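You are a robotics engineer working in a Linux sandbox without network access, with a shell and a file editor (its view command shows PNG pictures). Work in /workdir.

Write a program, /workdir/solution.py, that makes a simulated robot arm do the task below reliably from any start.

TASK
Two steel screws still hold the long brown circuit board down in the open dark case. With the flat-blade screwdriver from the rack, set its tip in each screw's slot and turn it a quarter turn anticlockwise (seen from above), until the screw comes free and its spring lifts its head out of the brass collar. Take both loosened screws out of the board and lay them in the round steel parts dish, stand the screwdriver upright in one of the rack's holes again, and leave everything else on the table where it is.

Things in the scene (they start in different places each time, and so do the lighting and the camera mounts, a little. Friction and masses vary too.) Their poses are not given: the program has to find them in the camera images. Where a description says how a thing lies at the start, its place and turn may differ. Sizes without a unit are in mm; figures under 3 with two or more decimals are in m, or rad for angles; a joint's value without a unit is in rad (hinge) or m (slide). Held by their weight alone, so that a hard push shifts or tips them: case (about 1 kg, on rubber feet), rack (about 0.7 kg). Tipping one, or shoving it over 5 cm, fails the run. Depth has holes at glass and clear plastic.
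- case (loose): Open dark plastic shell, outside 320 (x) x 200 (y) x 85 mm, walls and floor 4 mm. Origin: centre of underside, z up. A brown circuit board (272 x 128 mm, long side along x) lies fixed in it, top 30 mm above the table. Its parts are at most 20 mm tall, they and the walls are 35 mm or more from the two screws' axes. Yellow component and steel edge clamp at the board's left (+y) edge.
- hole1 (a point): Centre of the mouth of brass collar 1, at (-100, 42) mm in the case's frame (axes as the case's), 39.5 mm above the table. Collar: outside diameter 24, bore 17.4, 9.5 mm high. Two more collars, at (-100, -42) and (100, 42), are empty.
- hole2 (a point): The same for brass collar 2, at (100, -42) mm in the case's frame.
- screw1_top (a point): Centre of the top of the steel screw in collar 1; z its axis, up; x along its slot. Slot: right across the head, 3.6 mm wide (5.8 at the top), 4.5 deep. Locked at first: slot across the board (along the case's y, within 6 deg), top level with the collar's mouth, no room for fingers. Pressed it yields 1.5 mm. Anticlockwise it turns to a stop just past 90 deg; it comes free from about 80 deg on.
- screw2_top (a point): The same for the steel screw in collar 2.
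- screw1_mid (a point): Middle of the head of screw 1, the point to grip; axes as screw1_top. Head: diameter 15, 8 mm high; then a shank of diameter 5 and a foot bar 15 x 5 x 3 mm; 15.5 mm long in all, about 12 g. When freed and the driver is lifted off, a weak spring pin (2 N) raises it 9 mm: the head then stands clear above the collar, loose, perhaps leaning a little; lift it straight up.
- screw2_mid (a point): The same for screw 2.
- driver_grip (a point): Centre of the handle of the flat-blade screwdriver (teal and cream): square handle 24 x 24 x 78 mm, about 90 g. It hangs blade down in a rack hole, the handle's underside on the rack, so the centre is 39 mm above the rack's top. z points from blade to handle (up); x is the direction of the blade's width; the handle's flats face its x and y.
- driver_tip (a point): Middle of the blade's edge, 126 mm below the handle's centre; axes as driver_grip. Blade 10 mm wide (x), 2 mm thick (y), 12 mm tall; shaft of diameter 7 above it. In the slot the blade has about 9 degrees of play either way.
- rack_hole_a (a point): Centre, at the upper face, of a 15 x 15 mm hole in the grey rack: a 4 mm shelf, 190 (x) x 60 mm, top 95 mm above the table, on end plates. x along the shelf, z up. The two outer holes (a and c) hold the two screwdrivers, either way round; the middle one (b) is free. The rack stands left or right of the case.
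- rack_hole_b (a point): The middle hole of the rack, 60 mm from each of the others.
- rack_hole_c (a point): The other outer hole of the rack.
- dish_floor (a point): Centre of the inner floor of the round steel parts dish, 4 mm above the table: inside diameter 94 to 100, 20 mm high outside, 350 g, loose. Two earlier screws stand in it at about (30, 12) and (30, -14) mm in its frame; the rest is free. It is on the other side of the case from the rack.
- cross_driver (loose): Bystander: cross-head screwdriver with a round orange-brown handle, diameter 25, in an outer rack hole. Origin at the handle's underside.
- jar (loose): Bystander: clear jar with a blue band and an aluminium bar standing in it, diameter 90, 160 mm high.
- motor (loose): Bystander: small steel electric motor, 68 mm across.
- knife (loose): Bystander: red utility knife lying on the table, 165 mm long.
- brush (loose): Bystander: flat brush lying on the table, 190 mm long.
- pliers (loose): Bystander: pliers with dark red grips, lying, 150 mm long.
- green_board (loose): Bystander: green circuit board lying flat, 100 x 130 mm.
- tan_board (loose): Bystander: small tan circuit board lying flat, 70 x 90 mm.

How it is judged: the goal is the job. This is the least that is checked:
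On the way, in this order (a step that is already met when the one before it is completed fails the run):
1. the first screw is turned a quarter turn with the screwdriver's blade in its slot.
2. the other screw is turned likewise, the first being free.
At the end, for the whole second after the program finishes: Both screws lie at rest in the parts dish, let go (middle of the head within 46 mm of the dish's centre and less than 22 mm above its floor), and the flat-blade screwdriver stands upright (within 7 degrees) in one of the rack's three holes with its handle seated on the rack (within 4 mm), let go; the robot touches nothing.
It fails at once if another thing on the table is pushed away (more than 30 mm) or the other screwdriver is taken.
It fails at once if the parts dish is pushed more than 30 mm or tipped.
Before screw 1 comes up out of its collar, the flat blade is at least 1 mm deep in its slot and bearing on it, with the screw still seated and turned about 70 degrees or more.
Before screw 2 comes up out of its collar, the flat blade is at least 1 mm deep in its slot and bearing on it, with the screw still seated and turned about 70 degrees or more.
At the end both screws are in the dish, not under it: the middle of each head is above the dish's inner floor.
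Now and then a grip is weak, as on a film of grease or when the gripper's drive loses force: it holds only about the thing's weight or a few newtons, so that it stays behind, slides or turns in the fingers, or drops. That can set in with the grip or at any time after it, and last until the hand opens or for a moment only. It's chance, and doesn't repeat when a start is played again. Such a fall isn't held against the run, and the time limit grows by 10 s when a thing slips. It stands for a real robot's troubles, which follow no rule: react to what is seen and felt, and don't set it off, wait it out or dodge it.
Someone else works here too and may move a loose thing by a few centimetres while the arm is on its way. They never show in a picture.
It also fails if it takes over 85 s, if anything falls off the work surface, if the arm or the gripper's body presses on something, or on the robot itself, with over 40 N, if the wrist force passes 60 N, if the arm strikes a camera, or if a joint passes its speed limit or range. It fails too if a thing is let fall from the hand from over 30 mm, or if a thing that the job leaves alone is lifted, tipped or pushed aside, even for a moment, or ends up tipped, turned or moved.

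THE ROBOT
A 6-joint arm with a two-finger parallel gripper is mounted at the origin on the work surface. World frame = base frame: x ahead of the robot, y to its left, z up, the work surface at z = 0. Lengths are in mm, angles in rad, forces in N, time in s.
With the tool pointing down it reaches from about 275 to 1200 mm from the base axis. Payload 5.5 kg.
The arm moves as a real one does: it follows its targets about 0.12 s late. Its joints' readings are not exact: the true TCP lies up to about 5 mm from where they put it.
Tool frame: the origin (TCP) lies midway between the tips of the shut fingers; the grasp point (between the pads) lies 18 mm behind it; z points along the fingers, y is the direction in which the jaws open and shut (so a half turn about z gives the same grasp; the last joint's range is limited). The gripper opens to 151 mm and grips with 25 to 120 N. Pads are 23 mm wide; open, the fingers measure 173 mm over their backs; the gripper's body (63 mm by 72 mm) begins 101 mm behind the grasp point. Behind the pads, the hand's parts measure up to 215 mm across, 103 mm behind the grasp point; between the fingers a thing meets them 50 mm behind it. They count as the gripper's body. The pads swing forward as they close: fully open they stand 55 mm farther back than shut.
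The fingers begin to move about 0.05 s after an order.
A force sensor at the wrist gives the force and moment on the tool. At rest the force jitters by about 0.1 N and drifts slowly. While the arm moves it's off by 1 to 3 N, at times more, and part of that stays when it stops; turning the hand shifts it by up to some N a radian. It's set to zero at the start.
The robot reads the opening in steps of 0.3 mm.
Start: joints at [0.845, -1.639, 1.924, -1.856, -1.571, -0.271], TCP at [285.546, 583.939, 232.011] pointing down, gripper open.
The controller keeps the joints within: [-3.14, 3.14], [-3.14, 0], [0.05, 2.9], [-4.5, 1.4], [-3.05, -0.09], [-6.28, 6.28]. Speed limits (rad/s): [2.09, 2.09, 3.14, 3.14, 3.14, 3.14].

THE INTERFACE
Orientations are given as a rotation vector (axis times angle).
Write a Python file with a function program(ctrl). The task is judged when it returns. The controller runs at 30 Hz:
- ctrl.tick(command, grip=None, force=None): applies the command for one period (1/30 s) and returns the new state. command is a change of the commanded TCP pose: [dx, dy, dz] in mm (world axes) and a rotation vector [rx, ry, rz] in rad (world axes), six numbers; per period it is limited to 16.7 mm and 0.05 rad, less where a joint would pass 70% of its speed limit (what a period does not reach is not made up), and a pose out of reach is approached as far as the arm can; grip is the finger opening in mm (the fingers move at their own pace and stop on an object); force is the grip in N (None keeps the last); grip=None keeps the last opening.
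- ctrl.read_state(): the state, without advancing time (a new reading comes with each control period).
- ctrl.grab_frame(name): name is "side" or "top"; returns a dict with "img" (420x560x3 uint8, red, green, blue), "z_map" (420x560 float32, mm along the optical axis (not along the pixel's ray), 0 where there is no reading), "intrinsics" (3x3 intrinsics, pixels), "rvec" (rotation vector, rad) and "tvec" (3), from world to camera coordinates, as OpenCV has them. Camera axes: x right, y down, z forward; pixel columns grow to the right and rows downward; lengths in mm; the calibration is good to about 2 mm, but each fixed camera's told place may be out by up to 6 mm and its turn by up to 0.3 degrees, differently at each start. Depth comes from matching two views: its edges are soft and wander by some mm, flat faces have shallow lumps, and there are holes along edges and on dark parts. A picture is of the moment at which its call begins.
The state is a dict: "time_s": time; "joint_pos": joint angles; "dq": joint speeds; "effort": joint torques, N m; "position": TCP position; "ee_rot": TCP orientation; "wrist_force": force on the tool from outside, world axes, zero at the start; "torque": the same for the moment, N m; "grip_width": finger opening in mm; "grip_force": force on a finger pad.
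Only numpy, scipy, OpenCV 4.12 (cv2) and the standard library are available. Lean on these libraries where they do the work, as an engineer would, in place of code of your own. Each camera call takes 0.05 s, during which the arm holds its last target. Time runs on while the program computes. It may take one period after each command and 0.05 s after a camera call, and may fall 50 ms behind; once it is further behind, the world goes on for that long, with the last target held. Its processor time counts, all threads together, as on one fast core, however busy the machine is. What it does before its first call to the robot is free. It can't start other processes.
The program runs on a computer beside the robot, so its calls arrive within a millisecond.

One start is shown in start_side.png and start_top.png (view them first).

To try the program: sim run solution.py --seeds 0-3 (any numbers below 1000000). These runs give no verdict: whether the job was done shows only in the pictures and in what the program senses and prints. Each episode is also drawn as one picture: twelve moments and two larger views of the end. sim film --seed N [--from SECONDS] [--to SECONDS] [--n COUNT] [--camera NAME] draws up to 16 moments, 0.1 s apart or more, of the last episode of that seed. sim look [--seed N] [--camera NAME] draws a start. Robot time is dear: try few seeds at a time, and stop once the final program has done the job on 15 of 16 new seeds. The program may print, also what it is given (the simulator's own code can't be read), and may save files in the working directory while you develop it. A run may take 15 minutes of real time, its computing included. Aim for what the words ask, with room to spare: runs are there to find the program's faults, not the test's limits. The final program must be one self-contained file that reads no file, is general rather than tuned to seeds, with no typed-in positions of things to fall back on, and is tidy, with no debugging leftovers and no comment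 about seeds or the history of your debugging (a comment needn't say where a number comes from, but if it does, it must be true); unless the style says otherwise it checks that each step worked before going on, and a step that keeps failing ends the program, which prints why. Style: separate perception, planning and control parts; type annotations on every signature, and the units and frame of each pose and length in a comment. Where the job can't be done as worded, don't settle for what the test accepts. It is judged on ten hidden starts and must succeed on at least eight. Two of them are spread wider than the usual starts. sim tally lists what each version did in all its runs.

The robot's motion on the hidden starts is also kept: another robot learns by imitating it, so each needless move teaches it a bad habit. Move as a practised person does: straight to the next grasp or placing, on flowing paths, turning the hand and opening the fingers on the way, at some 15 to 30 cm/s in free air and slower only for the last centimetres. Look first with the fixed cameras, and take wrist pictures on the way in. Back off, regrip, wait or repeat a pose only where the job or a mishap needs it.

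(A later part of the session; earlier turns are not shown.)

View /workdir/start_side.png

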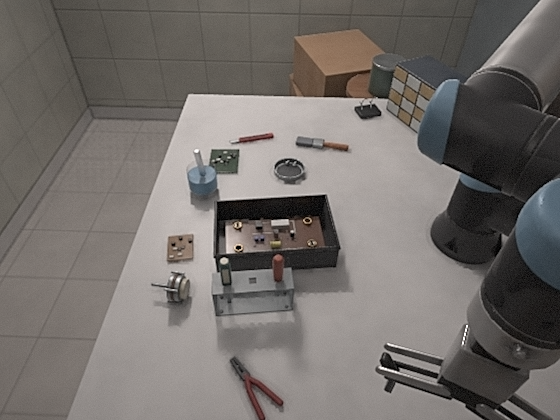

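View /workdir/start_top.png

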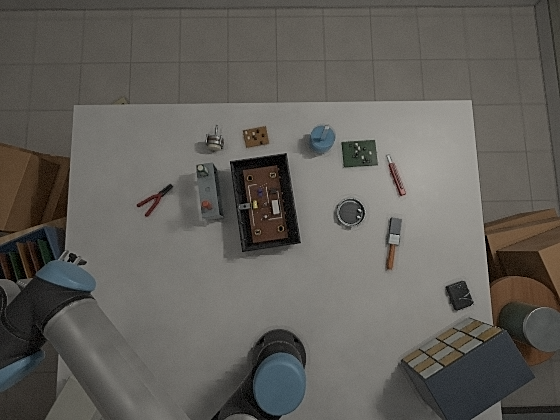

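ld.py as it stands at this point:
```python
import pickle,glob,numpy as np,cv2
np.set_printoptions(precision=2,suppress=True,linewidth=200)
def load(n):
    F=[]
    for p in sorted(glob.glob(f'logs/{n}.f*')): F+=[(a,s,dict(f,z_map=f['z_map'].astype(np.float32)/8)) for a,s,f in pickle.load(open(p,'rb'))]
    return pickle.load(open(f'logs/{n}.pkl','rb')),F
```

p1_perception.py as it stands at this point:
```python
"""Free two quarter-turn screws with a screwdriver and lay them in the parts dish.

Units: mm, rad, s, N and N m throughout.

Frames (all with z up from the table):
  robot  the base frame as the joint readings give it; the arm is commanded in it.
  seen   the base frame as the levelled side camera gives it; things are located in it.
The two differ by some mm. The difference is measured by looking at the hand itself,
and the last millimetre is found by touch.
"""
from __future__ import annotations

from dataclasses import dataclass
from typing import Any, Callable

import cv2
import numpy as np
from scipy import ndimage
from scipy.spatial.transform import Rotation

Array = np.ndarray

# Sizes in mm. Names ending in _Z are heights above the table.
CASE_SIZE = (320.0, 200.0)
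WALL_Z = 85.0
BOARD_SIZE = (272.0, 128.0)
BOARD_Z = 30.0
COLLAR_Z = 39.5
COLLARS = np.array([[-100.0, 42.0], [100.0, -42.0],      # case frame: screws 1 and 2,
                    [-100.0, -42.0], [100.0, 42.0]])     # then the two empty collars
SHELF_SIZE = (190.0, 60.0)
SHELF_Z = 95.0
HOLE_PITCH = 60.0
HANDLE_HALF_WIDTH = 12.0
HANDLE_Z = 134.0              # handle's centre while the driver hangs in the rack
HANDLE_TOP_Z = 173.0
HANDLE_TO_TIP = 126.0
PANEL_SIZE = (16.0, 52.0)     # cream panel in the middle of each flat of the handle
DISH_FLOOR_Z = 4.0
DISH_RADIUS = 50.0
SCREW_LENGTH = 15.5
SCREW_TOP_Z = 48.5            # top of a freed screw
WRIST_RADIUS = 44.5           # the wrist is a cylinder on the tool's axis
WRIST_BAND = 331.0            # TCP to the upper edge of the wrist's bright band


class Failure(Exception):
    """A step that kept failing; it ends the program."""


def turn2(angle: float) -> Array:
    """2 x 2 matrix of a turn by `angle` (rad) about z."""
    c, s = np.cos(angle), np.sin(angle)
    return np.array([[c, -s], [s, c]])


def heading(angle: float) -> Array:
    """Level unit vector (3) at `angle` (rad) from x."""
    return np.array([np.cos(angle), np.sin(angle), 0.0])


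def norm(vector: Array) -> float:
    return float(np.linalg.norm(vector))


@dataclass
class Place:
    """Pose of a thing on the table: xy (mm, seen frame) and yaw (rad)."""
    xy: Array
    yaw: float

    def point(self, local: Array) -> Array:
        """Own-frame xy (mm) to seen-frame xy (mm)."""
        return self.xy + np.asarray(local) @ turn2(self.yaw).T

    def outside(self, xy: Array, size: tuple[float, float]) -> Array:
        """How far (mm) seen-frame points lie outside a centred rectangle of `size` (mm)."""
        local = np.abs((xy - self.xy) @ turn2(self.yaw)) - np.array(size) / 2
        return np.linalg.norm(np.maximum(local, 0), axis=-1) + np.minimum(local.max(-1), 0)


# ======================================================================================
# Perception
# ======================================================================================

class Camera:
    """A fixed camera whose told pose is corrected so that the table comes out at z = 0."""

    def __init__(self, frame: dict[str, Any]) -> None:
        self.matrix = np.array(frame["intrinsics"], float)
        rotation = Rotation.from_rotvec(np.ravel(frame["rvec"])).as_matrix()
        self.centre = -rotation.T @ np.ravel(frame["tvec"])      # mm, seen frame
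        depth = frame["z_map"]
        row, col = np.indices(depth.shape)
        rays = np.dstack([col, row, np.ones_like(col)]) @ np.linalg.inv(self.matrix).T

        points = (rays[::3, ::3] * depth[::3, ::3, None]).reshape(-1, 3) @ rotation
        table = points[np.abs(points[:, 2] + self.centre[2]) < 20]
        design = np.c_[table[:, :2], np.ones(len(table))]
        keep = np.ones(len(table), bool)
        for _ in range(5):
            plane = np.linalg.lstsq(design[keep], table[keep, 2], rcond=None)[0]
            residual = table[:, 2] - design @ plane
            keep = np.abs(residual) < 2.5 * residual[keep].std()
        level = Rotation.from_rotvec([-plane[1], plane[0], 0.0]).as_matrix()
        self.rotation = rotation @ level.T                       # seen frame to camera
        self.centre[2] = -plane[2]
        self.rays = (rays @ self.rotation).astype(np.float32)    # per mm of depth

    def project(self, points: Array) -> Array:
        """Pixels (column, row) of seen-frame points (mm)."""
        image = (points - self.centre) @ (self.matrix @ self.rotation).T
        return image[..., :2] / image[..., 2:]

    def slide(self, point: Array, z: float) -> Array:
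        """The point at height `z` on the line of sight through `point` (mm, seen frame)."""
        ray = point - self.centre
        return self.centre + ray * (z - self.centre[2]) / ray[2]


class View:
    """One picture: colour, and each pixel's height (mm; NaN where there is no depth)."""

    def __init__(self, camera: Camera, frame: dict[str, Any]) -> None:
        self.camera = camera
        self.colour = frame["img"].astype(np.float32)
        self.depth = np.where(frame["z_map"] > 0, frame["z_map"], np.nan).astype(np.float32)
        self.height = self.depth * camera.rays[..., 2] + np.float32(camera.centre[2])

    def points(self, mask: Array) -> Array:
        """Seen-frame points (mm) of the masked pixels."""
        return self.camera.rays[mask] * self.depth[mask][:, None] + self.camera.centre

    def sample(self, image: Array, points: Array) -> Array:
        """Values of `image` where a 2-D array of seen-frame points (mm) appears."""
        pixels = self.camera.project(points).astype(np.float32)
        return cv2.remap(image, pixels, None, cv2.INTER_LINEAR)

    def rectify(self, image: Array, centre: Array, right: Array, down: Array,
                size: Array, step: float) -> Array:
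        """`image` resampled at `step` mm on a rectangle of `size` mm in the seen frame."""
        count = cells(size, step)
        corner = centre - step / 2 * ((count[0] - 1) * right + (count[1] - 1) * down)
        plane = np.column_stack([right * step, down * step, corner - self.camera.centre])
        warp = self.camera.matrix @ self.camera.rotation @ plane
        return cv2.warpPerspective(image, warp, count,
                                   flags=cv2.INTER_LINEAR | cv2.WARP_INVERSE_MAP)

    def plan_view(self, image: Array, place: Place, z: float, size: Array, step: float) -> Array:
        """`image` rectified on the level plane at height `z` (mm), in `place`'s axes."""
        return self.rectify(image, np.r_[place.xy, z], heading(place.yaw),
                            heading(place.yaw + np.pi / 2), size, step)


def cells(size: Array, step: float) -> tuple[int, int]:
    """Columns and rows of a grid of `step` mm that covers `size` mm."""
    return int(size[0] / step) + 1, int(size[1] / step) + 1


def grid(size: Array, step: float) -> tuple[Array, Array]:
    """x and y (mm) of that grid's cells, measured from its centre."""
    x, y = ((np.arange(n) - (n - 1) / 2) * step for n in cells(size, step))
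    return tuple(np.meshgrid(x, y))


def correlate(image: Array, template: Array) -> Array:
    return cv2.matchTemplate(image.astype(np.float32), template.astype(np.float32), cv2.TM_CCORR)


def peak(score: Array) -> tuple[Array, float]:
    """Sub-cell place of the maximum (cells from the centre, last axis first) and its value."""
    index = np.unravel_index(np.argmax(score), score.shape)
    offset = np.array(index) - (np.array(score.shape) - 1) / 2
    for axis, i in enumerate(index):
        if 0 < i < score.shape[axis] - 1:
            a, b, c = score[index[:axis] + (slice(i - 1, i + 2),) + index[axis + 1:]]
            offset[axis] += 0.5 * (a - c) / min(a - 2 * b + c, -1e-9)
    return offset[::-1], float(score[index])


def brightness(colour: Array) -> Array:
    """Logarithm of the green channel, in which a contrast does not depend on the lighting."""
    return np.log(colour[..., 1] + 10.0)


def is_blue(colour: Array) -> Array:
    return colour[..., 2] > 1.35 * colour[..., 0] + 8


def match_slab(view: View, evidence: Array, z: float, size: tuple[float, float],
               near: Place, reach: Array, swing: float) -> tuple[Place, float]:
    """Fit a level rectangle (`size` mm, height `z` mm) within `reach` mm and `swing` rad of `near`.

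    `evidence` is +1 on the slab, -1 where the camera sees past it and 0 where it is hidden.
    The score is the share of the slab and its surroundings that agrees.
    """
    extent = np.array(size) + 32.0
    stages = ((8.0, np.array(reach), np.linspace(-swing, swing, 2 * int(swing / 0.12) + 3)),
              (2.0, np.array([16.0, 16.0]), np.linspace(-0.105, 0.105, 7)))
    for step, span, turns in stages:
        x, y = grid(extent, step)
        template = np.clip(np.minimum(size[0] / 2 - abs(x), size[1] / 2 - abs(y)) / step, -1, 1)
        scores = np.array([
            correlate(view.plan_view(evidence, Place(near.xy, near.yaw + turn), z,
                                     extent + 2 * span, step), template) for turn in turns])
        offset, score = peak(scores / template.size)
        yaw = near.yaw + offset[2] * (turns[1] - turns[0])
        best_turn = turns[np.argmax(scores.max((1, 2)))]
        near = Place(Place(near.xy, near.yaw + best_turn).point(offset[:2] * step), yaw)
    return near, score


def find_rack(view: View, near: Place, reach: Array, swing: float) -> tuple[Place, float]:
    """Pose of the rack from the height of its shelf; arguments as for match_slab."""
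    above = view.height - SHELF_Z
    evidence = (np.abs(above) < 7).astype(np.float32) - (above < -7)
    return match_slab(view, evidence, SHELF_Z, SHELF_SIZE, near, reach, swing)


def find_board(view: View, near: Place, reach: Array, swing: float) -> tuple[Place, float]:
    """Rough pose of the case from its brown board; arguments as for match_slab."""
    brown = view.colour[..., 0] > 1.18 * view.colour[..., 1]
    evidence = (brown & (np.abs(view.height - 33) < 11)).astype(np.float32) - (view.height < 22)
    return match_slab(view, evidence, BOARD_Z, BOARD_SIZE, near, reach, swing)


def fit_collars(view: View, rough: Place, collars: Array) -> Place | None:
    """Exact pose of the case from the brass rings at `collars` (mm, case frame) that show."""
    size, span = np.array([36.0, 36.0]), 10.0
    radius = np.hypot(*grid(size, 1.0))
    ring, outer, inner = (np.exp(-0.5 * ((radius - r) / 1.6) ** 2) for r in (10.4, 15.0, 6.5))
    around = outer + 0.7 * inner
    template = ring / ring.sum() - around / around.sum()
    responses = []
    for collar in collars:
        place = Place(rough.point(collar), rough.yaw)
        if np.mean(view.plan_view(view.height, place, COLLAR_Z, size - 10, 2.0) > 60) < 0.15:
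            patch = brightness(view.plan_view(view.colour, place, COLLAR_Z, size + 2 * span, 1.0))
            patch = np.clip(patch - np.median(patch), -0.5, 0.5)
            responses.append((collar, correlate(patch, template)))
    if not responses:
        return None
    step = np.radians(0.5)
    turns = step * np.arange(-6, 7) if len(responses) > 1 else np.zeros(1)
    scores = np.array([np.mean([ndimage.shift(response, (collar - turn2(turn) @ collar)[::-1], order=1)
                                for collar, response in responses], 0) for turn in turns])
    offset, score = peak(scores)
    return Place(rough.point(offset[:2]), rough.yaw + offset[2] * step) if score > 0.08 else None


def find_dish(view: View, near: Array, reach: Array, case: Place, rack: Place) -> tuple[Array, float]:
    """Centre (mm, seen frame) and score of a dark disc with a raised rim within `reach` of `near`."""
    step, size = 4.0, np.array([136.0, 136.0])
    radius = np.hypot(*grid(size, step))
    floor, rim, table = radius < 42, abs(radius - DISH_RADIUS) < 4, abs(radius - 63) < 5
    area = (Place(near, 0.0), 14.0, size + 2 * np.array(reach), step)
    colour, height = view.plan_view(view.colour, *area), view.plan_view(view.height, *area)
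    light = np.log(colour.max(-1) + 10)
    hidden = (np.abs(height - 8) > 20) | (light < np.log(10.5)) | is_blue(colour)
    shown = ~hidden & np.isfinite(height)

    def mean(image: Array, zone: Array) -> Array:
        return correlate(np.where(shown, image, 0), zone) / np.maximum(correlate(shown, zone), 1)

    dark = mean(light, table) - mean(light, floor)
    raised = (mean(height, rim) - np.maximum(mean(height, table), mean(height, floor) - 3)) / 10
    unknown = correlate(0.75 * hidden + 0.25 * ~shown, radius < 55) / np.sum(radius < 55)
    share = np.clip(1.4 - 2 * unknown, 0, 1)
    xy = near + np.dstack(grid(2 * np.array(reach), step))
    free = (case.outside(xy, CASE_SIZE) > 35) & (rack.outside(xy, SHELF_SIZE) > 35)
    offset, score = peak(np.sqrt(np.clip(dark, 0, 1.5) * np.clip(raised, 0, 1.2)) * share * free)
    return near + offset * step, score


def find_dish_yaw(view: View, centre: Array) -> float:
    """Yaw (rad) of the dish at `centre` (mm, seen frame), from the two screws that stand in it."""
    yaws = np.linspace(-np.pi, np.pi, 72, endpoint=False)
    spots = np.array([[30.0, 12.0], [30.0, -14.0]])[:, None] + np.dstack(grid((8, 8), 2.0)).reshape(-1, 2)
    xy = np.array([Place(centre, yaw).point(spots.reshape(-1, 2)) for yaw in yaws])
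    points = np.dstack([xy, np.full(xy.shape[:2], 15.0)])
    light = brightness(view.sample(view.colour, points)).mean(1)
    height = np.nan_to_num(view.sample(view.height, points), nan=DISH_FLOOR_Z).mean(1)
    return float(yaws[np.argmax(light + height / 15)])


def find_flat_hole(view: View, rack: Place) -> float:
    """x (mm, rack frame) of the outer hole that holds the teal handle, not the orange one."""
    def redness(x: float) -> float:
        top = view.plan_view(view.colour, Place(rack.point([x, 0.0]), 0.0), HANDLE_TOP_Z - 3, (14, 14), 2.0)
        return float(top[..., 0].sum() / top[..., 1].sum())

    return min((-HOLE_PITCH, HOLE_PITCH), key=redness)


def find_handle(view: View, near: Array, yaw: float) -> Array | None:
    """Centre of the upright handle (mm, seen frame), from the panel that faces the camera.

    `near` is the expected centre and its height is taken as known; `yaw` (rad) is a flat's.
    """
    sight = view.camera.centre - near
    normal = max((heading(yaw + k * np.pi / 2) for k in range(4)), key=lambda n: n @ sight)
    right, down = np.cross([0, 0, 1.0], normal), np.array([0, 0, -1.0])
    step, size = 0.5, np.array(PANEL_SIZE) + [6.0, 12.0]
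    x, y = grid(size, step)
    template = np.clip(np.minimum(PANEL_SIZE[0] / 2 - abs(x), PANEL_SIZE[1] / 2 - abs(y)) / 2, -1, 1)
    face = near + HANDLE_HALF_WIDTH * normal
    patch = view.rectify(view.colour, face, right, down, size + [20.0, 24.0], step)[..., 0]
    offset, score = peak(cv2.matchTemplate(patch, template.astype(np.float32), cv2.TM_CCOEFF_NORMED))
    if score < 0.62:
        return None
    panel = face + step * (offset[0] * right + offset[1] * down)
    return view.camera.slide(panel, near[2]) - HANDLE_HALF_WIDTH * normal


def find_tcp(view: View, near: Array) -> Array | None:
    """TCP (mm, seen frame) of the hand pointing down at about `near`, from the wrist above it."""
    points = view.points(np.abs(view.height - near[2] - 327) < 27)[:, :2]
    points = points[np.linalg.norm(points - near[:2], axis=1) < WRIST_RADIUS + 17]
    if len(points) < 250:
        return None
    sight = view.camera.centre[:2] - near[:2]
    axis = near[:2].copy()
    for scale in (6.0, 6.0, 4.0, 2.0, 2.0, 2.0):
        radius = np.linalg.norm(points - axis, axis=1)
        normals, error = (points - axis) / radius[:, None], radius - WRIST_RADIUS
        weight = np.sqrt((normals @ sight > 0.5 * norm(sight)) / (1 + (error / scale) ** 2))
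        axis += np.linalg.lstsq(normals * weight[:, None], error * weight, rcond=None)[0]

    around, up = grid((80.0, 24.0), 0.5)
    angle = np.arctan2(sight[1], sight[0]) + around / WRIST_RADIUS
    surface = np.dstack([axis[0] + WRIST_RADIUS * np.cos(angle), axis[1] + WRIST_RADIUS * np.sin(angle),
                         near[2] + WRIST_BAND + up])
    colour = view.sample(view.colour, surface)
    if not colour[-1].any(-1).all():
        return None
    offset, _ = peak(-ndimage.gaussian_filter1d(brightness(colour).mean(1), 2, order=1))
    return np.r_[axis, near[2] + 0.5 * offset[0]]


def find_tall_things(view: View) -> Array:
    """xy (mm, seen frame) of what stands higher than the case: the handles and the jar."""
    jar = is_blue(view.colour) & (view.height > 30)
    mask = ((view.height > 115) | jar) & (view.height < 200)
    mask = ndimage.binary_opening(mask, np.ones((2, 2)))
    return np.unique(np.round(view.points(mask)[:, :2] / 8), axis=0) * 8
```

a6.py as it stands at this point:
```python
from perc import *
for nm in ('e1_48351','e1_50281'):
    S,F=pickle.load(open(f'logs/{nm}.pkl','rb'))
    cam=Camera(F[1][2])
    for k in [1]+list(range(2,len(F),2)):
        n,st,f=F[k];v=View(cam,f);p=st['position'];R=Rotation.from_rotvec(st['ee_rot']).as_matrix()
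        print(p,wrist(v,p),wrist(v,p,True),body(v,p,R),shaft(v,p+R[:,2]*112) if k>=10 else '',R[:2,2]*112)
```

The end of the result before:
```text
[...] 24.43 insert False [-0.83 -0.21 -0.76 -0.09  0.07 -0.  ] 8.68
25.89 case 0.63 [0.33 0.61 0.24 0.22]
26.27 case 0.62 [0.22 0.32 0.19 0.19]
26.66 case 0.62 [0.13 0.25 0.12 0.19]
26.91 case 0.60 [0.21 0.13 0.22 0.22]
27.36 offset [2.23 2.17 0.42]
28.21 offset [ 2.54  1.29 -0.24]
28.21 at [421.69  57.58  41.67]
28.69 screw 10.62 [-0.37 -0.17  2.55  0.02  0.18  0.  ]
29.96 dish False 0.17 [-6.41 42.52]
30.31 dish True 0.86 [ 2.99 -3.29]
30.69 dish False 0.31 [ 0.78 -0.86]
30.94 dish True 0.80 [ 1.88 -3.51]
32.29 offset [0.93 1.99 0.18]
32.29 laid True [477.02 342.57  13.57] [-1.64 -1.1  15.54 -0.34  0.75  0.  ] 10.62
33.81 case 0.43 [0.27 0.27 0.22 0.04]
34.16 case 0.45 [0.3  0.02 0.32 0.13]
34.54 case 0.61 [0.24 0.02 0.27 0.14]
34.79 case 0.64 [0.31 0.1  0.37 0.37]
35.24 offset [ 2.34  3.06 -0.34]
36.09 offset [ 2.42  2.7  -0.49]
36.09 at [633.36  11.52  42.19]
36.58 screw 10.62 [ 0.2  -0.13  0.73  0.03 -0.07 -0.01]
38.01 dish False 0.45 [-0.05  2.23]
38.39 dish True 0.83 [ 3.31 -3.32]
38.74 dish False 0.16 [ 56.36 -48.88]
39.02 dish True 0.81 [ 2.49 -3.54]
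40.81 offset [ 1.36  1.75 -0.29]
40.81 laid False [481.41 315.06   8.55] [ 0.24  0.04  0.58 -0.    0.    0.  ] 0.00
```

```bash
cd /workdir; python3 - <<'E'
from ld import *
S,F=load('a_50281')
for st,c,g in S:
    t=st['time_s']
    if 28.3<t<29 or 36.2<t<37.2 or (37.2<t<40 and st['grip_width']>0): print('%.2f'%t,st['position'],st['wrist_force'],g,'%.1f %.1f'%(st['grip_width'],st['grip_force']))
E
sim film --seed 1 --from 35.8 --to 40 --n 12
```

View /workdir/pics/film_13_1.png

```text
28.32 [419.19  56.27  41.9 ] [-3.18  2.61  0.04] 28.5 32.5 0.0
28.36 [419.25  56.25  41.94] [-3.22  2.78 -0.04] 26.0 29.9 0.0
28.39 [419.24  56.28  41.94] [-3.2   2.54  0.1 ] 23.5 27.2 0.0
28.43 [419.24  56.26  41.93] [-3.5   2.5   0.01] 21.0 24.6 0.0
28.46 [419.22  56.28  41.9 ] [-3.27  2.62 -0.06] 18.5 22.2 0.0
28.49 [419.23  56.26  41.9 ] [-2.82  2.67  0.29] 16.0 19.6 0.1
28.52 [419.24  56.26  41.92] [-3.11  2.68  0.03] 13.5 17.3 0.1
28.56 [419.24  56.27  41.93] [-3.36  2.71 -0.15] 11.0 14.6 1.2
28.59 [419.27  56.25  41.93] [-3.41  2.74  1.57] 0 12.6 15.6
28.62 [419.3   56.25  41.98] [-3.94  2.93  3.09] 0 10.6 31.6
28.66 [419.36  56.22  42.04] [-3.75  2.72  2.35] 0 10.6 30.9
28.69 [419.37  56.22  42.04] [-3.81  2.59  2.42] 0 10.6 30.9
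28.73 [419.36  56.23  42.04] [-4.03  2.69  2.22] 0 10.6 30.9
28.76 [419.37  56.2   42.05] [-3.73  2.72  2.19] 0 10.6 30.9
28.79 [419.36  56.23  42.06] [-3.59  2.72  2.15] 0 10.6 30.9
28.82 [419.34  56.22  42.13] [-3.38  2.59  1.3 ] 0 10.6 30.8
28.86 [419.28  56.23  42.29] [-3.33  2.63  0.36] 0 10.6 30.7
28.89 [419.23  56.27  42.6 ] [-3.26  2.81 -0.42] 0 10.6 30.6
28.93 [419.14  56.27  43.09] [-3.37  2.91 -0.65] 0 10.6 30.6
28.96 [419.15  56.28  43.9 ] [-2.94  2.72 -0.71] 0 10.6 30.6
28.99 [419.11  56.3   44.89] [-3.06  2.97 -0.4 ] 0 10.6 30.6
36.21 [630.99   8.83  42.7 ] [-3.56  2.49  0.32] 28.5 32.5 0.0
36.24 [631.     8.77  42.69] [-3.85  2.66  0.49] 26.0 29.9 0.0
36.27 [630.97   8.78  42.67] [-3.84  2.65  0.36] 23.5 27.2 0.0
36.31 [630.98   8.8   42.69] [-3.76  2.71  0.37] 21.0 24.6 0.0
36.34 [630.98   8.8   42.69] [-3.8   2.75  0.45] 18.5 22.2 0.0
36.38 [630.98   8.79  42.68] [-3.87  2.69  0.7 ] 16.0 19.6 0.0
36.41 [631.     8.81  42.68] [-3.72  2.84  0.46] 13.5 17.3 0.0
36.44 [631.01   8.79  42.69] [-3.78  2.71  0.54] 11.0 14.6 1.5
36.48 [631.04   8.81  42.72] [-3.63  2.84  0.95] 0 12.6 16.1
36.51 [631.05   8.81  42.73] [-3.67  2.7   0.85] 0 10.6 31.9
36.54 [631.06   8.79  42.75] [-3.84  2.84  1.03] 0 10.6 31.4
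36.58 [631.05   8.82  42.72] [-3.67  2.66  0.95] 0 10.6 31.4
36.61 [631.06   8.8   42.73] [-2.13  2.89  1.19] 0 10.6 30.1
36.64 [631.22   8.77  42.83] [-1.95  2.79  0.85] 0 10.6 28.8
36.67 [631.28   8.77  42.9 ] [-2.19  2.85  0.45] 0 11.0 26.4
36.71 [631.25   8.79  42.93] [-2.84  2.66  0.61] 0 13.6 5.8
36.74 [631.16   8.79  43.11] [-3.31  2.58  0.39] 0 14.3 1.9
36.77 [630.99   8.8   43.34] [-3.42  2.79 -0.24] 0 14.6 0.6
36.81 [630.96   8.79  43.9 ] [-3.85  2.56 -0.32] 0 14.9 0.5
36.84 [630.91   8.8   44.64] [-3.96  2.46 -0.44] 0 14.9 0.2
36.88 [630.87   8.82  45.65] [-3.9   2.56  0.03] 0 14.9 0.1
36.91 [630.89   8.84  46.93] [-3.79  2.21  0.33] 0 14.3 0.3
36.94 [630.85   8.83  48.31] [-3.94  2.88  0.18] 0 13.9 0.1
36.98 [630.88   8.81  49.91] [-3.87  2.63  0.32] 0 12.6 0.0
37.01 [630.86   8.82  51.69] [-3.72  2.36  0.15] 0 8.0 0.0
37.04 [630.87   8.83  53.88] [-3.76  2.25 -0.71] 0 1.0 0.0
37.08 [630.76   8.85  56.52] [-3.68  2.51 -0.6 ] 0 0.0 0.0
37.11 [630.71   8.86  59.94] [-3.59  3.16 -1.5 ] 0 0.0 0.0
37.14 [630.65   8.86  64.12] [-3.64  2.88 -1.49] 0 0.0 0.0
37.17 [630.64   8.87  69.15] [-3.54  3.19 -1.14] 0 0.0 0.0
picture: /workdir/pics/part_0_1.png
```

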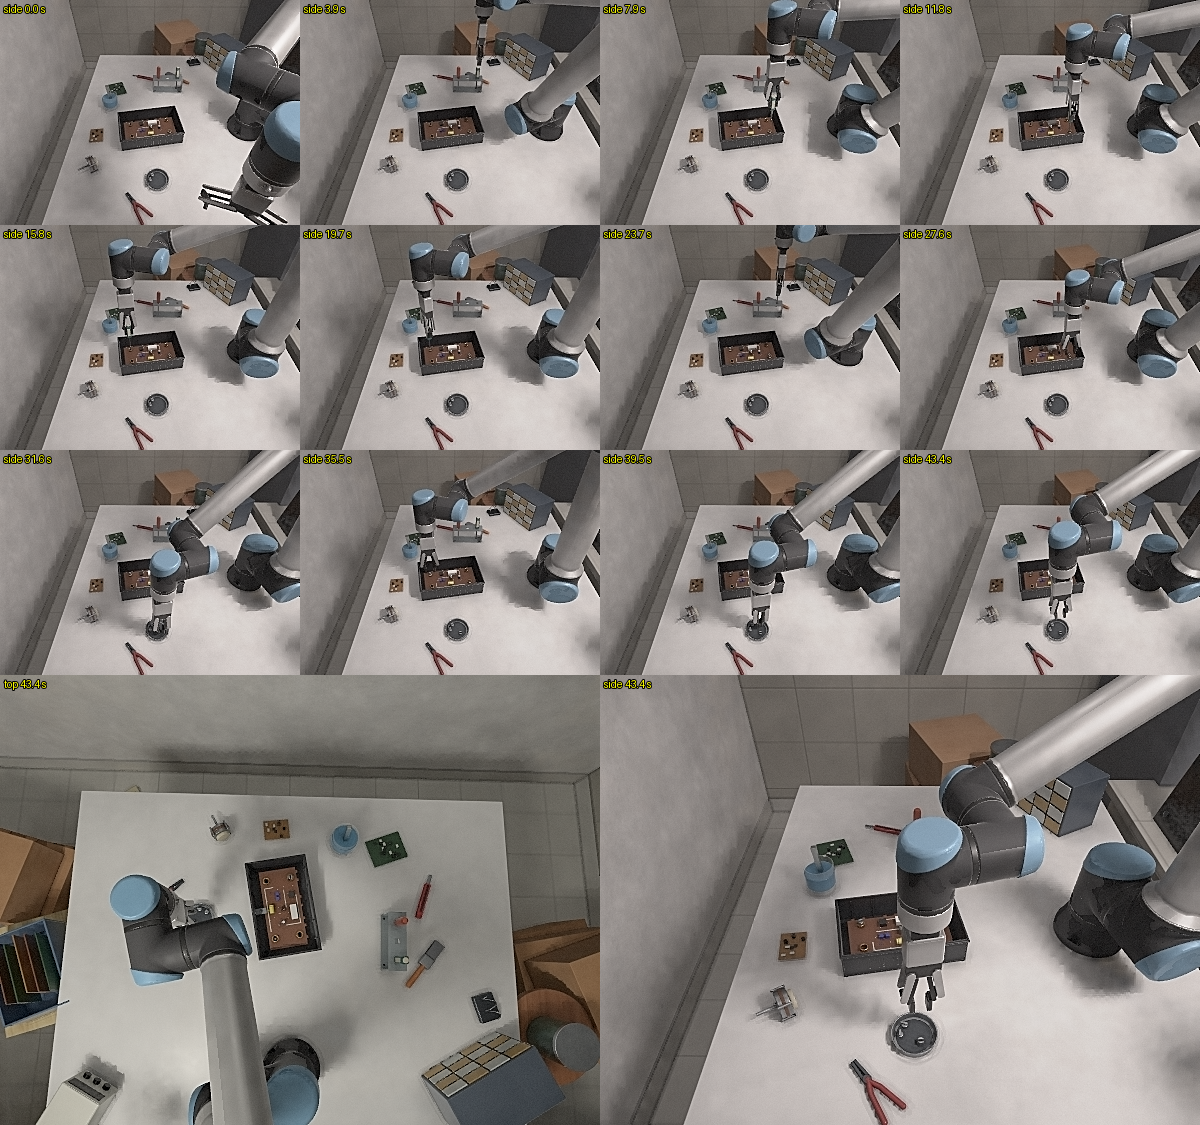

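```bash
cd /workdir; cat > a10.py <<'E'
from p1_perception import *
from ld import *
S,F=load('a_50281')
cam=Camera(F[1][2]);v0=View(cam,F[1][2]);W=Place(np.array([550.,0]),0.)
c=fit_collars(v0,find_board(v0,W,(304,400),.7)[0],COLLARS)
T=[];U=[]
for k,(n,st,f) in enumerate(F):
    if n!='side':continue
    v=View(cam,f);p=st['position'];yaw=Rotation.from_rotvec(st['ee_rot']).as_euler('ZYX')[0]
    i=[j for j,s in enumerate(S) if s[0]['time_s']<=st['time_s']+1e-6];vel=(S[i[-1]][0]['position']-S[i[-2]][0]['position'])*30 if len(i)>1 else 0
    t=find_tcp(v,p);h=find_handle(v,p+[0,0,16],yaw)
    o=[]
    for j in (0,1):
        pl=Place(c.point(COLLARS[j]),0.);o.append(np.nanmean(v.plan_view(v.height-v0.height,pl,47,(12,12),1.)))
    print(k,'%.2f'%st['time_s'],p,'%.0f'%np.degrees(yaw),vel,None if t is None else t-p,None if h is None else h[:2]-p[:2],np.array(o))
    if k in(1,13,16,19,21,22,23,27,33,35,len(F)-1):
        col=[]
        for j in (0,1):
            pl=Place(c.point(COLLARS[j]),0.)
            col+=[v.plan_view(v.colour,pl,39.5,(60,60),.36)*1.4,np.dstack([np.nan_to_num(v.plan_view(v.height-v0.height,pl,39.5,(60,60),.36))*14+100]*3)]
        T.append(np.vstack(col))
    if k in (9,11,12,19,21,23,24,27):
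        a=(p+[0,0,-10],heading(0) if k!=27 else heading(yaw+np.pi/2),np.array([0,0,-1.]),(150,330),.66)
        d=np.nan_to_num(v0.depth-v.depth,nan=-40)
        U.append(np.vstack([v.rectify(v.colour,*a)*1.2,np.dstack([v.rectify(d,*a)*1.+60]*3)]))
A=np.hstack(T);B=np.hstack(U);A=cv2.resize(A,(B.shape[1],A.shape[0]))
cv2.imwrite('pics/a.png',np.vstack([A,B])[...,::-1].clip(0,255).astype(np.uint8))
E
python3 a10.py
```

View /workdir/pics/a.png

```text
1 0.05 [285.53 583.94 232.02] 64 0 [ 0.32  0.54 -1.47] None [0. 0.]
3 2.98 [339.15 -99.37 219.43] 16 [  20.66 -268.88   -5.84] [ 3.76  1.14 -0.4 ] None [1.13 0.13]
5 3.64 [ 352.14 -268.07  216.4 ] 4 [  20.74 -267.07   -4.71] [ 3.48  1.11 -0.66] None [-1.94  2.43]
6 4.19 [ 357.1  -334.49  183.53] -1 [  -0.18   -0.8  -125.32] [ 4.03  1.33 -0.53] None [-0.83 -0.13]
7 5.04 [ 353.25 -334.95  119.27] -1 [ -0.45  -0.18 -23.9 ] [ 4.24 -0.12 -1.09] None [-0.82  2.7 ]
8 6.86 [ 379.04 -178.4   240.47] -32 [ 42.81 267.09  -0.55] [ 3.66  1.81 -0.54] None [-1.29  1.52]
9 7.24 [394.74 -81.62 240.43] -51 [ 42.6  266.65  -0.62] [ 2.56  0.68 -1.16] None [-0.75  0.34]
10 7.59 [408.8    4.86 240.44] -68 [ 42.95 265.8   -0.42] [ 3.43  1.55 -0.73] [3.04 1.72] [-0.76 -0.6 ]
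11 7.88 [417.24  56.16 226.73] -78 [  14.79   85.16 -133.63] [ 2.46  1.78 -0.42] [2.24 1.49] [-0.42 -0.68]
12 8.43 [417.4   60.34 164.05] -79 [  0.13  -0.53 -56.  ] [3.08 2.25 0.08] [1.93 1.75] [0.78 0.97]
13 14.11 [480.33  44.7  164.94] -1 [127.07 -27.69  15.16] [2.66 2.81 0.19] None [4.37 0.16]
14 14.49 [526.43  34.87 170.26] -25 [128.07 -26.77  14.66] [ 1.49  2.28 -0.53] None [3.18 2.47]
15 14.84 [568.27  25.94 175.12] -46 [127.99 -27.    14.58] [ 1.05  2.83 -0.42] [2.91 3.96] [3.08 1.52]
16 15.12 [601.59  18.83 179.  ] -64 [131.17 -27.99  15.71] [ 2.33  2.31 -1.28] [2.32 2.94] [3.51 0.01]
17 15.68 [631.71  12.4  164.04] -79 [  0.51   0.78 -55.25] [ 1.45  2.5  -1.17] [1.25 3.26] [3.23 2.69]
19 22.04 [ 485.51 -172.59  240.45] 14 [-168.85 -210.19   -1.03] [ 3.12  2.88 -0.62] None [3.71 4.88]
21 22.68 [ 385.06 -297.41  240.44] 3 [-166.77 -207.06   -0.55] None None [3.33 7.08]
22 25.89 [ 376.08 -203.53  179.72] -27 [ 43.81 262.25 -51.03] [ 3.27  0.74 -0.67] None [3.82 7.51]
23 26.27 [ 392.34 -108.53  161.67] -46 [ 45.45 261.24 -48.85] [ 3.33  1.52 -0.46] None [3.42 8.74]
24 26.66 [408.41 -14.22 143.73] -65 [ 44.86 262.04 -48.86] [3.44 2.05 0.06] None [3.56 5.58]
25 26.91 [417.82  40.37 129.91] -76 [ 33.04 185.4  -88.83] [1.7  2.6  0.53] None [0.49 9.75]
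26 27.36 [420.03  55.98  73.77] -79 [  1.78  -0.97 -89.35] [2.26 2.23 0.42] None [ 2.36 10.95]
27 28.21 [419.16  56.29  41.9 ] -79 [-1.28  0.27 -2.13] [ 2.55  1.32 -0.26] None [2.85 7.98]
29 30.31 [453.71 229.71 140.48] -79 [ 51.4  265.52   0.41] [ 1.98  2.01 -0.42] None [212.92   7.87]
31 30.94 [475.6  340.14 104.91] -79 [   0.43    7.36 -192.07] [ 1.42  2.01 -0.81] None [383.34   9.72]
32 32.29 [476.1  340.58  13.39] -79 [ 1.49  1.24 -0.7 ] [0.92 2.01 0.17] None [383.75  10.16]
33 33.81 [520.54 245.64 130.36] -79 [ 116.34 -243.9     0.39] [ 1.88  2.62 -0.51] None [-4.45  9.17]
34 34.16 [558.8  165.17 130.38] -79 [ 116.32 -244.      0.12] [ 0.94  2.63 -0.46] None [ -3.44 109.43]
35 34.54 [600.93  76.6  130.38] -79 [ 116.61 -244.74    0.37] [ 2.15  2.58 -0.73] None [-3.91 44.3 ]
36 34.79 [625.9   24.51 127.18] -79 [  87.6  -176.7   -49.72] [ 1.3   3.65 -0.2 ] None [-6.   8.4]
37 35.24 [632.29   9.87  72.38] -79 [ -0.38  -0.19 -94.17] [ 2.34  3.1  -0.37] None [-3.54  8.64]
38 36.09 [630.94   8.82  42.68] -79 [ 0.06 -0.06 -0.74] [ 2.42  2.74 -0.52] None [-3.66  7.53]
40 38.39 [528.2  216.71 140.35] -79 [-119.89  242.79   -0.25] [ 2.61  2.47 -0.69] None [-3.25  7.07]
42 39.02 [480.49 313.27 101.59] -79 [  -5.18    5.36 -196.67] [ 1.32  1.59 -1.14] None [316.85   9.16]
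43 40.81 [480.05 313.3    8.85] -79 [0.33 0.57 0.53] [ 1.37  1.78 -0.3 ] None [347.28   9.26]
45 41.94 [480.64 313.5  107.62] -79 [ 1.1   0.23 90.16] [ 1.29  1.98 -0.59] None [315.08   8.8 ]
```

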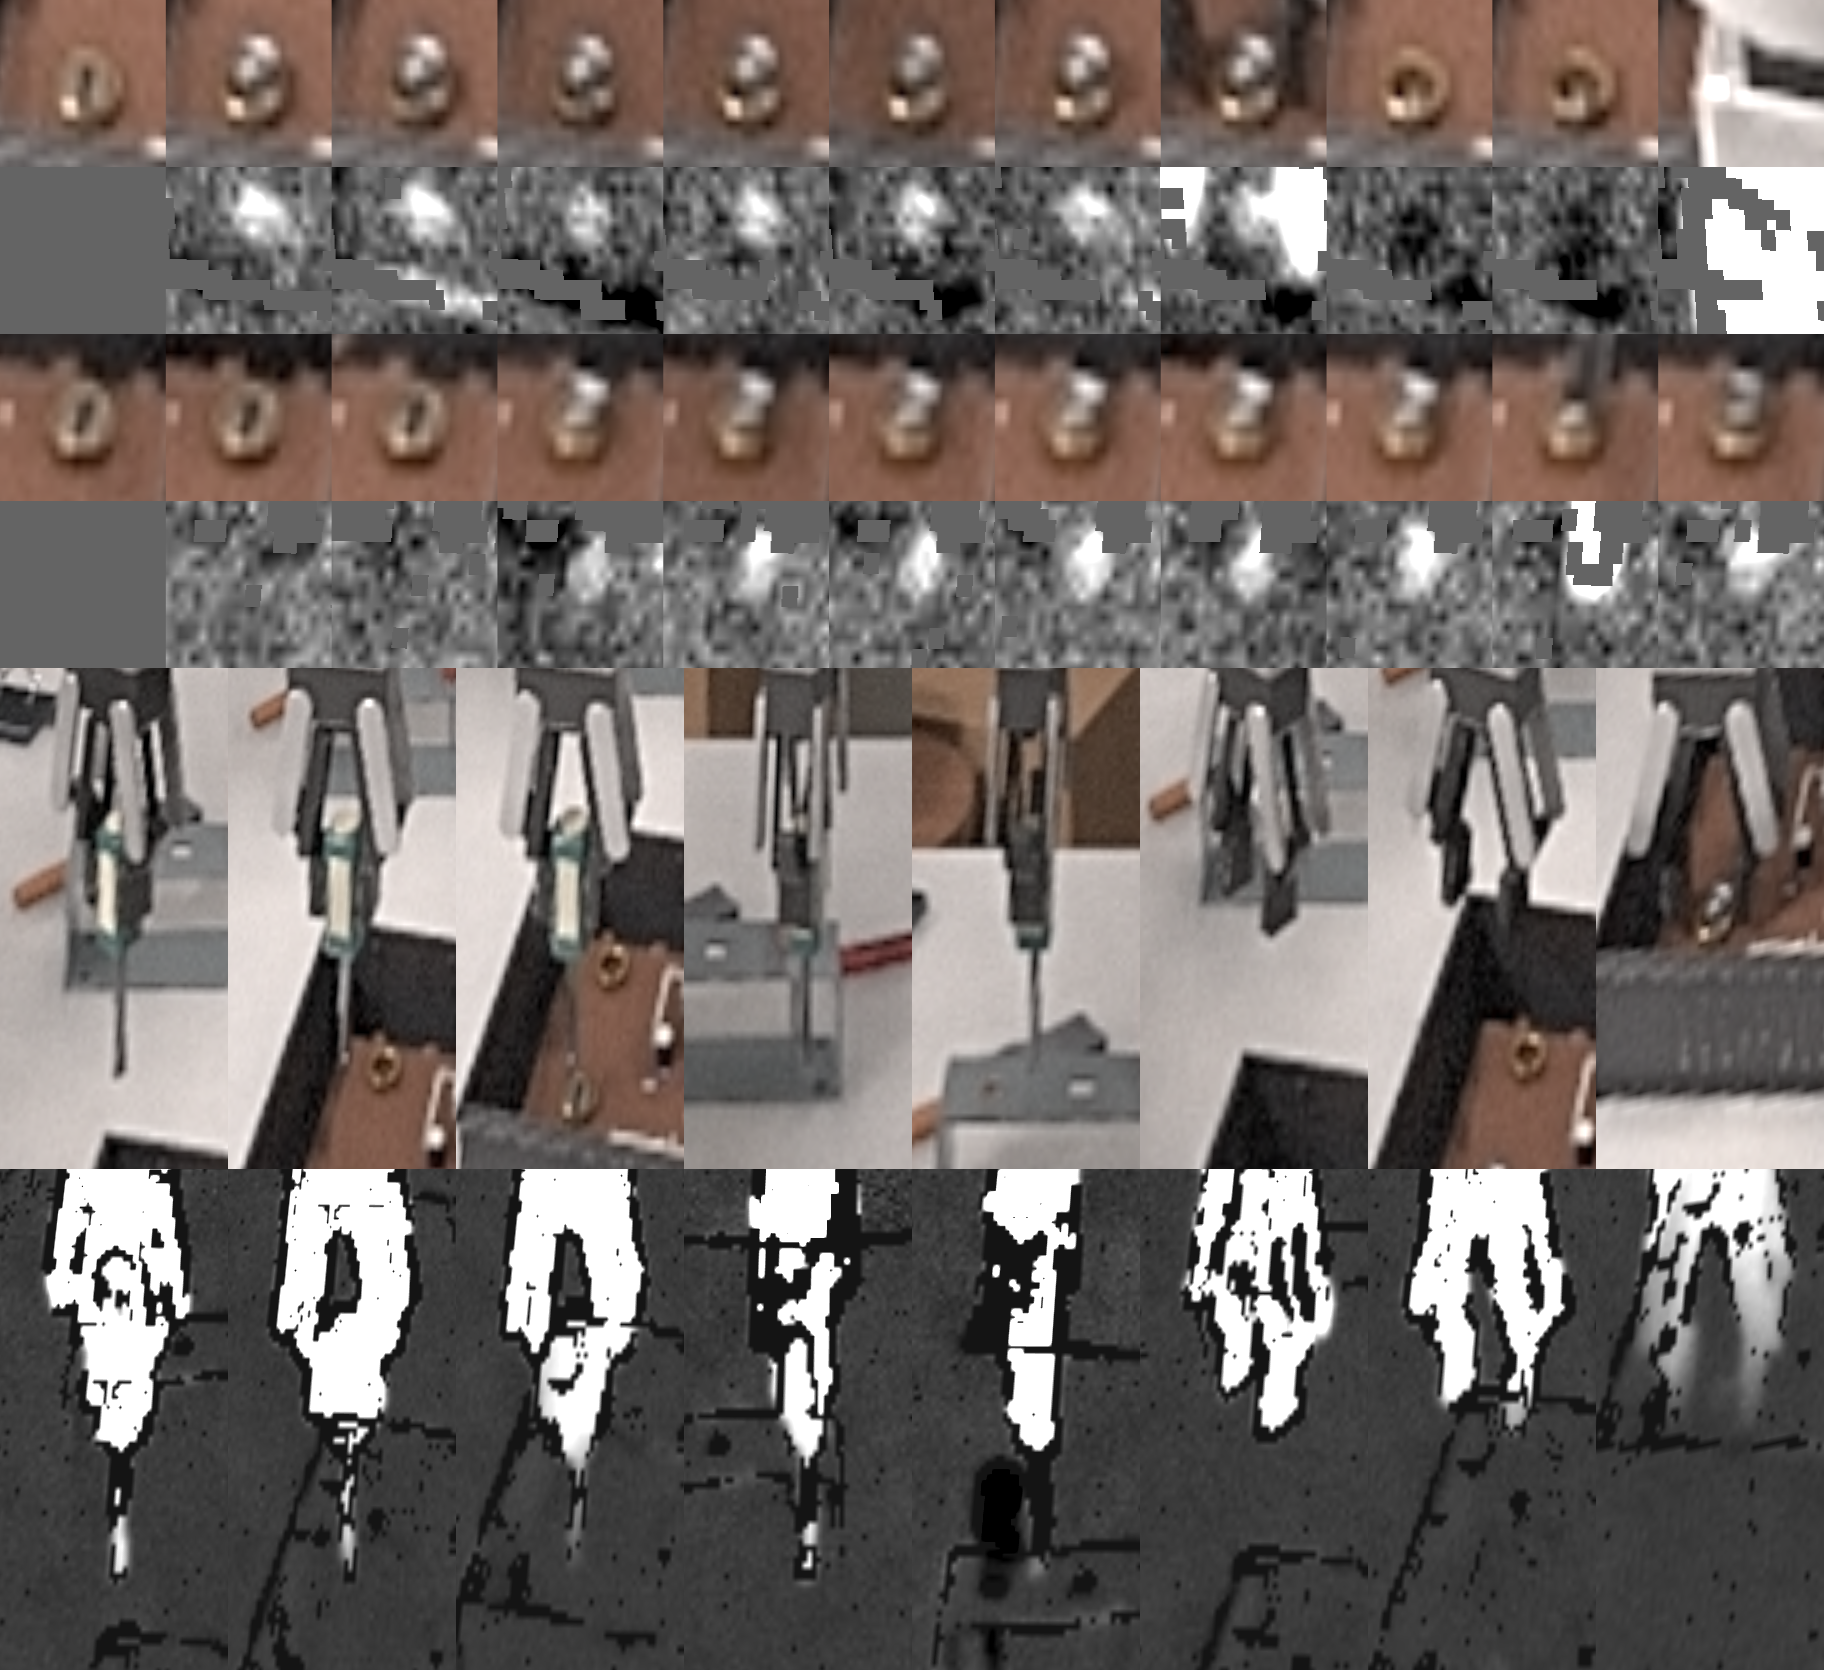

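```bash
cd /workdir; python3 - <<'E'
s=open('p1_perception.py').read()
i=s.index('def find_tall_things')
s=s[:i]+'''def find_shaft(view: View, grasp: Array, yaw: float, lean: float) -> tuple[Array, Array] | None:
    """Tip (mm, seen frame) and direction towards it of the screwdriver held at `grasp`.

    The jaws keep it in the upright plane of heading `yaw` (rad); it is sought within 40 degrees
    of `lean` (rad from straight down, towards that heading).
    """
    ahead, down = heading(yaw), np.array([0.0, 0.0, -1.0])
    size = np.array([300.0, 300.0])
    colour = view.rectify(view.colour, grasp, ahead, down, size, 1.0)
    depth = view.rectify(view.depth, grasp, ahead, down, size, 1.0)
    x, y = grid(size, 1.0)
    plane = grasp + x[..., None] * ahead + y[..., None] * down
    solid = ~(depth > (plane - view.camera.centre) @ view.camera.rotation[2] + 45)
    light = brightness(colour)
    offsets, along = np.arange(-32.0, 33.0), np.arange(56.0, 122.0, 3.0)

    def strip(image: Array, angle: float, across: Array, distance: Array) -> Array:
        points = np.dstack(np.meshgrid(across, distance)) @ turn2(angle) + size / 2
        return cv2.remap(image.astype(np.float32), points.astype(np.float32), None, cv2.INTER_LINEAR)

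    def ridge(image: Array, angle: float) -> Array:
        return -ndimage.gaussian_filter1d(strip(image, angle, offsets, along), 3.0, order=2)[:, 12:-12]

    step = np.radians(1.25)
    angles = lean + step * np.arange(-32, 33)
    offset, score = peak(np.array([(np.minimum(np.abs(ridge(light, a)), 0.03) + 0.5 * ridge(solid, a)).mean(0)
                                   for a in angles]))
    LOG('shaft', score, offset)
    if score < 0.012:
        return None
    angle = lean + step * offset[1]
    direction = np.sin(angle) * ahead + np.cos(angle) * down
    across = np.cos(angle) * ahead - np.sin(angle) * down

    distance = np.arange(20.0, 110.0)
    teal = strip(is_teal(colour), angle, offset[0] + np.arange(-8.0, 9.0), distance).mean(1) > 0.5
    overhang = HANDLE_HALF_WIDTH * (view.camera.centre[2] - grasp[2]) / norm(view.camera.centre[:2] - grasp[:2])
    handle_end = distance[teal].max() - overhang if teal.sum() >= 3 else HANDLE_LENGTH / 2
    return grasp + offset[0] * across + (handle_end + HANDLE_TO_TIP - HANDLE_LENGTH / 2) * direction, direction


def handle_stands_at(view: View, xy: Array) -> bool:
    """Whether a handle stands on the rack's shelf at `xy` (mm, seen frame)."""
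    points = view.points(np.abs(view.height - HANDLE_Z) < 28)
    return bool(np.sum(np.linalg.norm(points[:, :2] - xy, axis=1) < 20) >= 15)


def height_over_collar(view: View, xy: Array) -> float | None:
    """Height (mm) seen where a freed screw's head would stand at `xy`; None if it is hidden."""
    place = Place(xy, 0.0)
    head = view.plan_view(view.height, place, SCREW_TOP_Z + 2, (10, 8), 1.0)
    hidden = np.any(view.plan_view(view.height, place, SCREW_TOP_Z, (26, 14), 2.0) > 62)
    return None if hidden or np.isnan(head).mean() > 0.7 else float(np.nanmean(head))


def find_bystanders(view: View, case: Place, rack: Place) -> Array:
    """Points (mm, seen frame) on top of what stands around the case and the rack."""
    jar = ndimage.binary_opening(is_blue(view.colour) & (np.abs(view.height - 70) < 50), np.ones((2, 2)))
    solid = ndimage.binary_opening(np.abs(view.height - 112) < 84, np.ones((2, 2)))
    jar_points = view.points(jar)
    jar_points[:, 2] = JAR_Z                       # its clear wall gives no depth
    points = np.vstack([view.points(solid), jar_points])
    xy = points[:, :2]
    keep = (case.outside(xy, CASE_SIZE) > 12) & (rack.outside(xy, SHELF_SIZE) > 12) & (xy[:, 0] > 280)
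    return np.unique(np.round(points[keep] / 8), axis=0) * 8


'''
s=s.replace('''def match_slab(''','''def is_teal(colour: Array) -> Array:
    red, green, blue = np.moveaxis(colour, -1, 0)
    return (green > 1.17 * red + 2) & (blue > 1.05 * red) & (blue < 1.08 * green)


def match_slab(''').replace("HANDLE_HALF_WIDTH = 12.0\n","HANDLE_HALF_WIDTH = 12.0\nHANDLE_LENGTH = 78.0\n").replace("WRIST_RADIUS = 44.5","JAR_Z = 160.0\nWRIST_RADIUS = 44.5")
open('p1_perception.py','w').write(s)
E
cat > a11.py <<'E'
import p1_perception
from p1_perception import *
from ld import *
import time,sys
p1_perception.LOG=lambda *a:print('   ',*a)
for nm in ('a_50281','e1_48351','e1_50281'):
  S,F=load(nm) if nm[0]=='a' else pickle.load(open(f'logs/{nm}.pkl','rb'))
  cam=Camera(F[1][2]);v0=View(cam,F[1][2]);W=Place(np.array([550.,0]),0.)
  c=fit_collars(v0,find_board(v0,W,(304,400),.7)[0],COLLARS);off=np.zeros(3)
  for k,(n,st,f) in enumerate(F):
    if n!='side':continue
    v=View(cam,f);p=st['position'];yaw=Rotation.from_rotvec(st['ee_rot']).as_euler('ZYX')[0]
    t=find_tcp(v,p);off=off if t is None else t-p
    print(k,p,'%.0f'%np.degrees(yaw),[None if h is None else round(h,1) for h in (height_over_collar(v,c.point(q)) for q in COLLARS[:2])])
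    if 20<st['grip_width']<25 and abs(yaw)<.8 and p[2]>160:
        t=time.time();r=find_shaft(v,p+off+[0,0,18],yaw,0.);print('      ',None if r is None else (r[0]-p-off,r[1]),time.time()-t)
E
OMP_NUM_THREADS=1 python3 a11.py
```

```text
1 [285.53 583.94 232.02] 64 [39.1, 32.8]
3 [339.15 -99.37 219.43] 16 [40.5, 32.0]
5 [ 352.14 -268.07  216.4 ] 4 [36.7, 35.8]
6 [ 357.1  -334.49  183.53] -1 [37.8, 32.8]
7 [ 353.25 -334.95  119.27] -1 [38.1, 35.1]
8 [ 379.04 -178.4   240.47] -32 [37.4, 34.0]
    shaft 0.019491935148835182 [ 0.29 -2.82]
       (array([  -6.32,    3.95, -107.78]), array([-0.05,  0.03, -1.  ])) 0.03759193420410156
9 [394.74 -81.62 240.43] -51 [38.1, 33.3]
10 [408.8    4.86 240.44] -68 [38.4, 32.1]
11 [417.24  56.16 226.73] -78 [38.6, 31.7]
12 [417.4   60.34 164.05] -79 [40.4, 33.5]
13 [480.33  44.7  164.94] -1 [46.0, 32.4]
    shaft 0.0347045361995697 [19.04 -8.96]
       (array([  -5.8 ,    0.07, -109.3 ]), array([-0.19,  0.  , -0.98])) 0.03034687042236328
14 [526.43  34.87 170.26] -25 [43.1, 37.1]
    shaft 0.029776327311992645 [-2.73  2.33]
       (array([   3.34,   -1.53, -107.98]), array([ 0.05, -0.02, -1.  ])) 0.02994990348815918
15 [568.27  25.94 175.12] -46 [44.1, 35.8]
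16 [601.59  18.83 179.  ] -64 [44.6, 32.7]
17 [631.71  12.4  164.04] -79 [45.0, 38.2]
19 [ 485.51 -172.59  240.45] 14 [44.3, 37.3]
    shaft 0.02572927437722683 [ 1.85 -0.13]
       (array([   1.45,    0.37, -108.  ]), array([-0., -0., -1.])) 0.03044295310974121
21 [ 385.06 -297.41  240.44] 3 [44.1, 41.1]
    shaft 0.03023875318467617 [-0.82  2.13]
       (array([   5.04,    0.26, -107.9 ]), array([ 0.05,  0.  , -1.  ])) 0.02989363670349121
22 [ 376.08 -203.53  179.72] -27 [44.8, 40.7]
23 [ 392.34 -108.53  161.67] -46 [44.7, 43.0]
24 [408.41 -14.22 143.73] -65 [44.1, 39.6]
25 [417.82  40.37 129.91] -76 [40.6, 44.1]
26 [420.03  55.98  73.77] -79 [44.2, 47.5]
27 [419.16  56.29  41.9 ] -79 [43.6, 42.0]
29 [453.71 229.71 140.48] -79 [None, 42.1]
31 [475.6  340.14 104.91] -79 [None, 45.0]
32 [476.1  340.58  13.39] -79 [None, 44.8]
33 [520.54 245.64 130.36] -79 [35.2, 44.1]
34 [558.8  165.17 130.38] -79 [36.5, None]
35 [600.93  76.6  130.38] -79 [35.5, None]
36 [625.9   24.51 127.18] -79 [33.9, 43.4]
37 [632.29   9.87  72.38] -79 [36.7, 43.2]
38 [630.94   8.82  42.68] -79 [36.1, 42.5]
40 [528.2  216.71 140.35] -79 [36.8, 42.9]
42 [480.49 313.27 101.59] -79 [None, 44.0]
43 [480.05 313.3    8.85] -79 [None, 44.9]
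45 [480.64 313.5  107.62] -79 [None, 44.8]
1 [285.56 583.94 232.  ] 64 [34.1, 32.8]
2 [400.74 330.44 240.01] -7 [36.0, 31.2]
4 [400.65 330.37 189.97] -7 [38.2, 33.8]
6 [400.73 330.41 119.99] -7 [None, 36.6]
8 [401.12 330.58 120.39] -7 [37.6, 37.1]
10 [400.69 330.41 249.91] -7 [35.0, 34.4]
    shaft 0.02773621864616871 [-6.88  2.16]
       (array([  -0.94,    0.12, -108.18]), array([ 0.05, -0.01, -1.  ])) 0.030642032623291016
12 [411.06 152.92 249.92] -101 [35.6, 30.3]
14 [410.97 152.9  189.92] -101 [35.7, 34.9]
16 [410.97 152.9  164.9 ] -101 [40.6, 37.1]
18 [411.67 152.83 145.06] -101 [43.6, 33.4]
20 [411.09 152.92 164.91] -101 [40.1, 33.8]
22 [411.02 152.94 164.92] -11 [46.0, 32.4]
    shaft 0.03670921549201012 [-2.44 -0.28]
       (array([  -3.15,    0.62, -107.98]), array([-0.01,  0.  , -1.  ])) 0.02994060516357422
1 [285.53 583.94 232.02] 64 [39.1, 32.8]
2 [ 356.31 -335.26  240.  ] -1 [36.7, 30.9]
4 [ 356.29 -335.15  189.98] -1 [37.3, 37.7]
6 [ 356.32 -335.25  120.01] -1 [37.5, 36.6]
8 [ 356.52 -335.62  120.4 ] -1 [40.4, 37.9]
10 [ 356.32 -335.21  249.92] -1 [40.6, 36.6]
    shaft 0.03417201340198517 [-0.93  0.25]
       (array([  -0.26,    0.  , -108.  ]), array([ 0.01, -0.  , -1.  ])) 0.030377626419067383
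12 [420.02  62.44 249.9 ] -80 [37.9, 28.8]
14 [419.92  62.44 189.92] -80 [37.3, 37.7]
16 [419.96  62.44 164.93] -80 [43.7, 34.1]
18 [420.08  62.17 148.99] -80 [45.7, 38.8]
20 [420.08  62.42 164.94] -80 [45.8, 33.7]
22 [420.02  62.43 164.91] 10 [44.0, 38.2]
    shaft 0.04188688099384308 [-20.   -18.97]
       (array([-67.87, -12.27, -89.33]), array([-0.4 , -0.07, -0.92])) 0.030226707458496094
```

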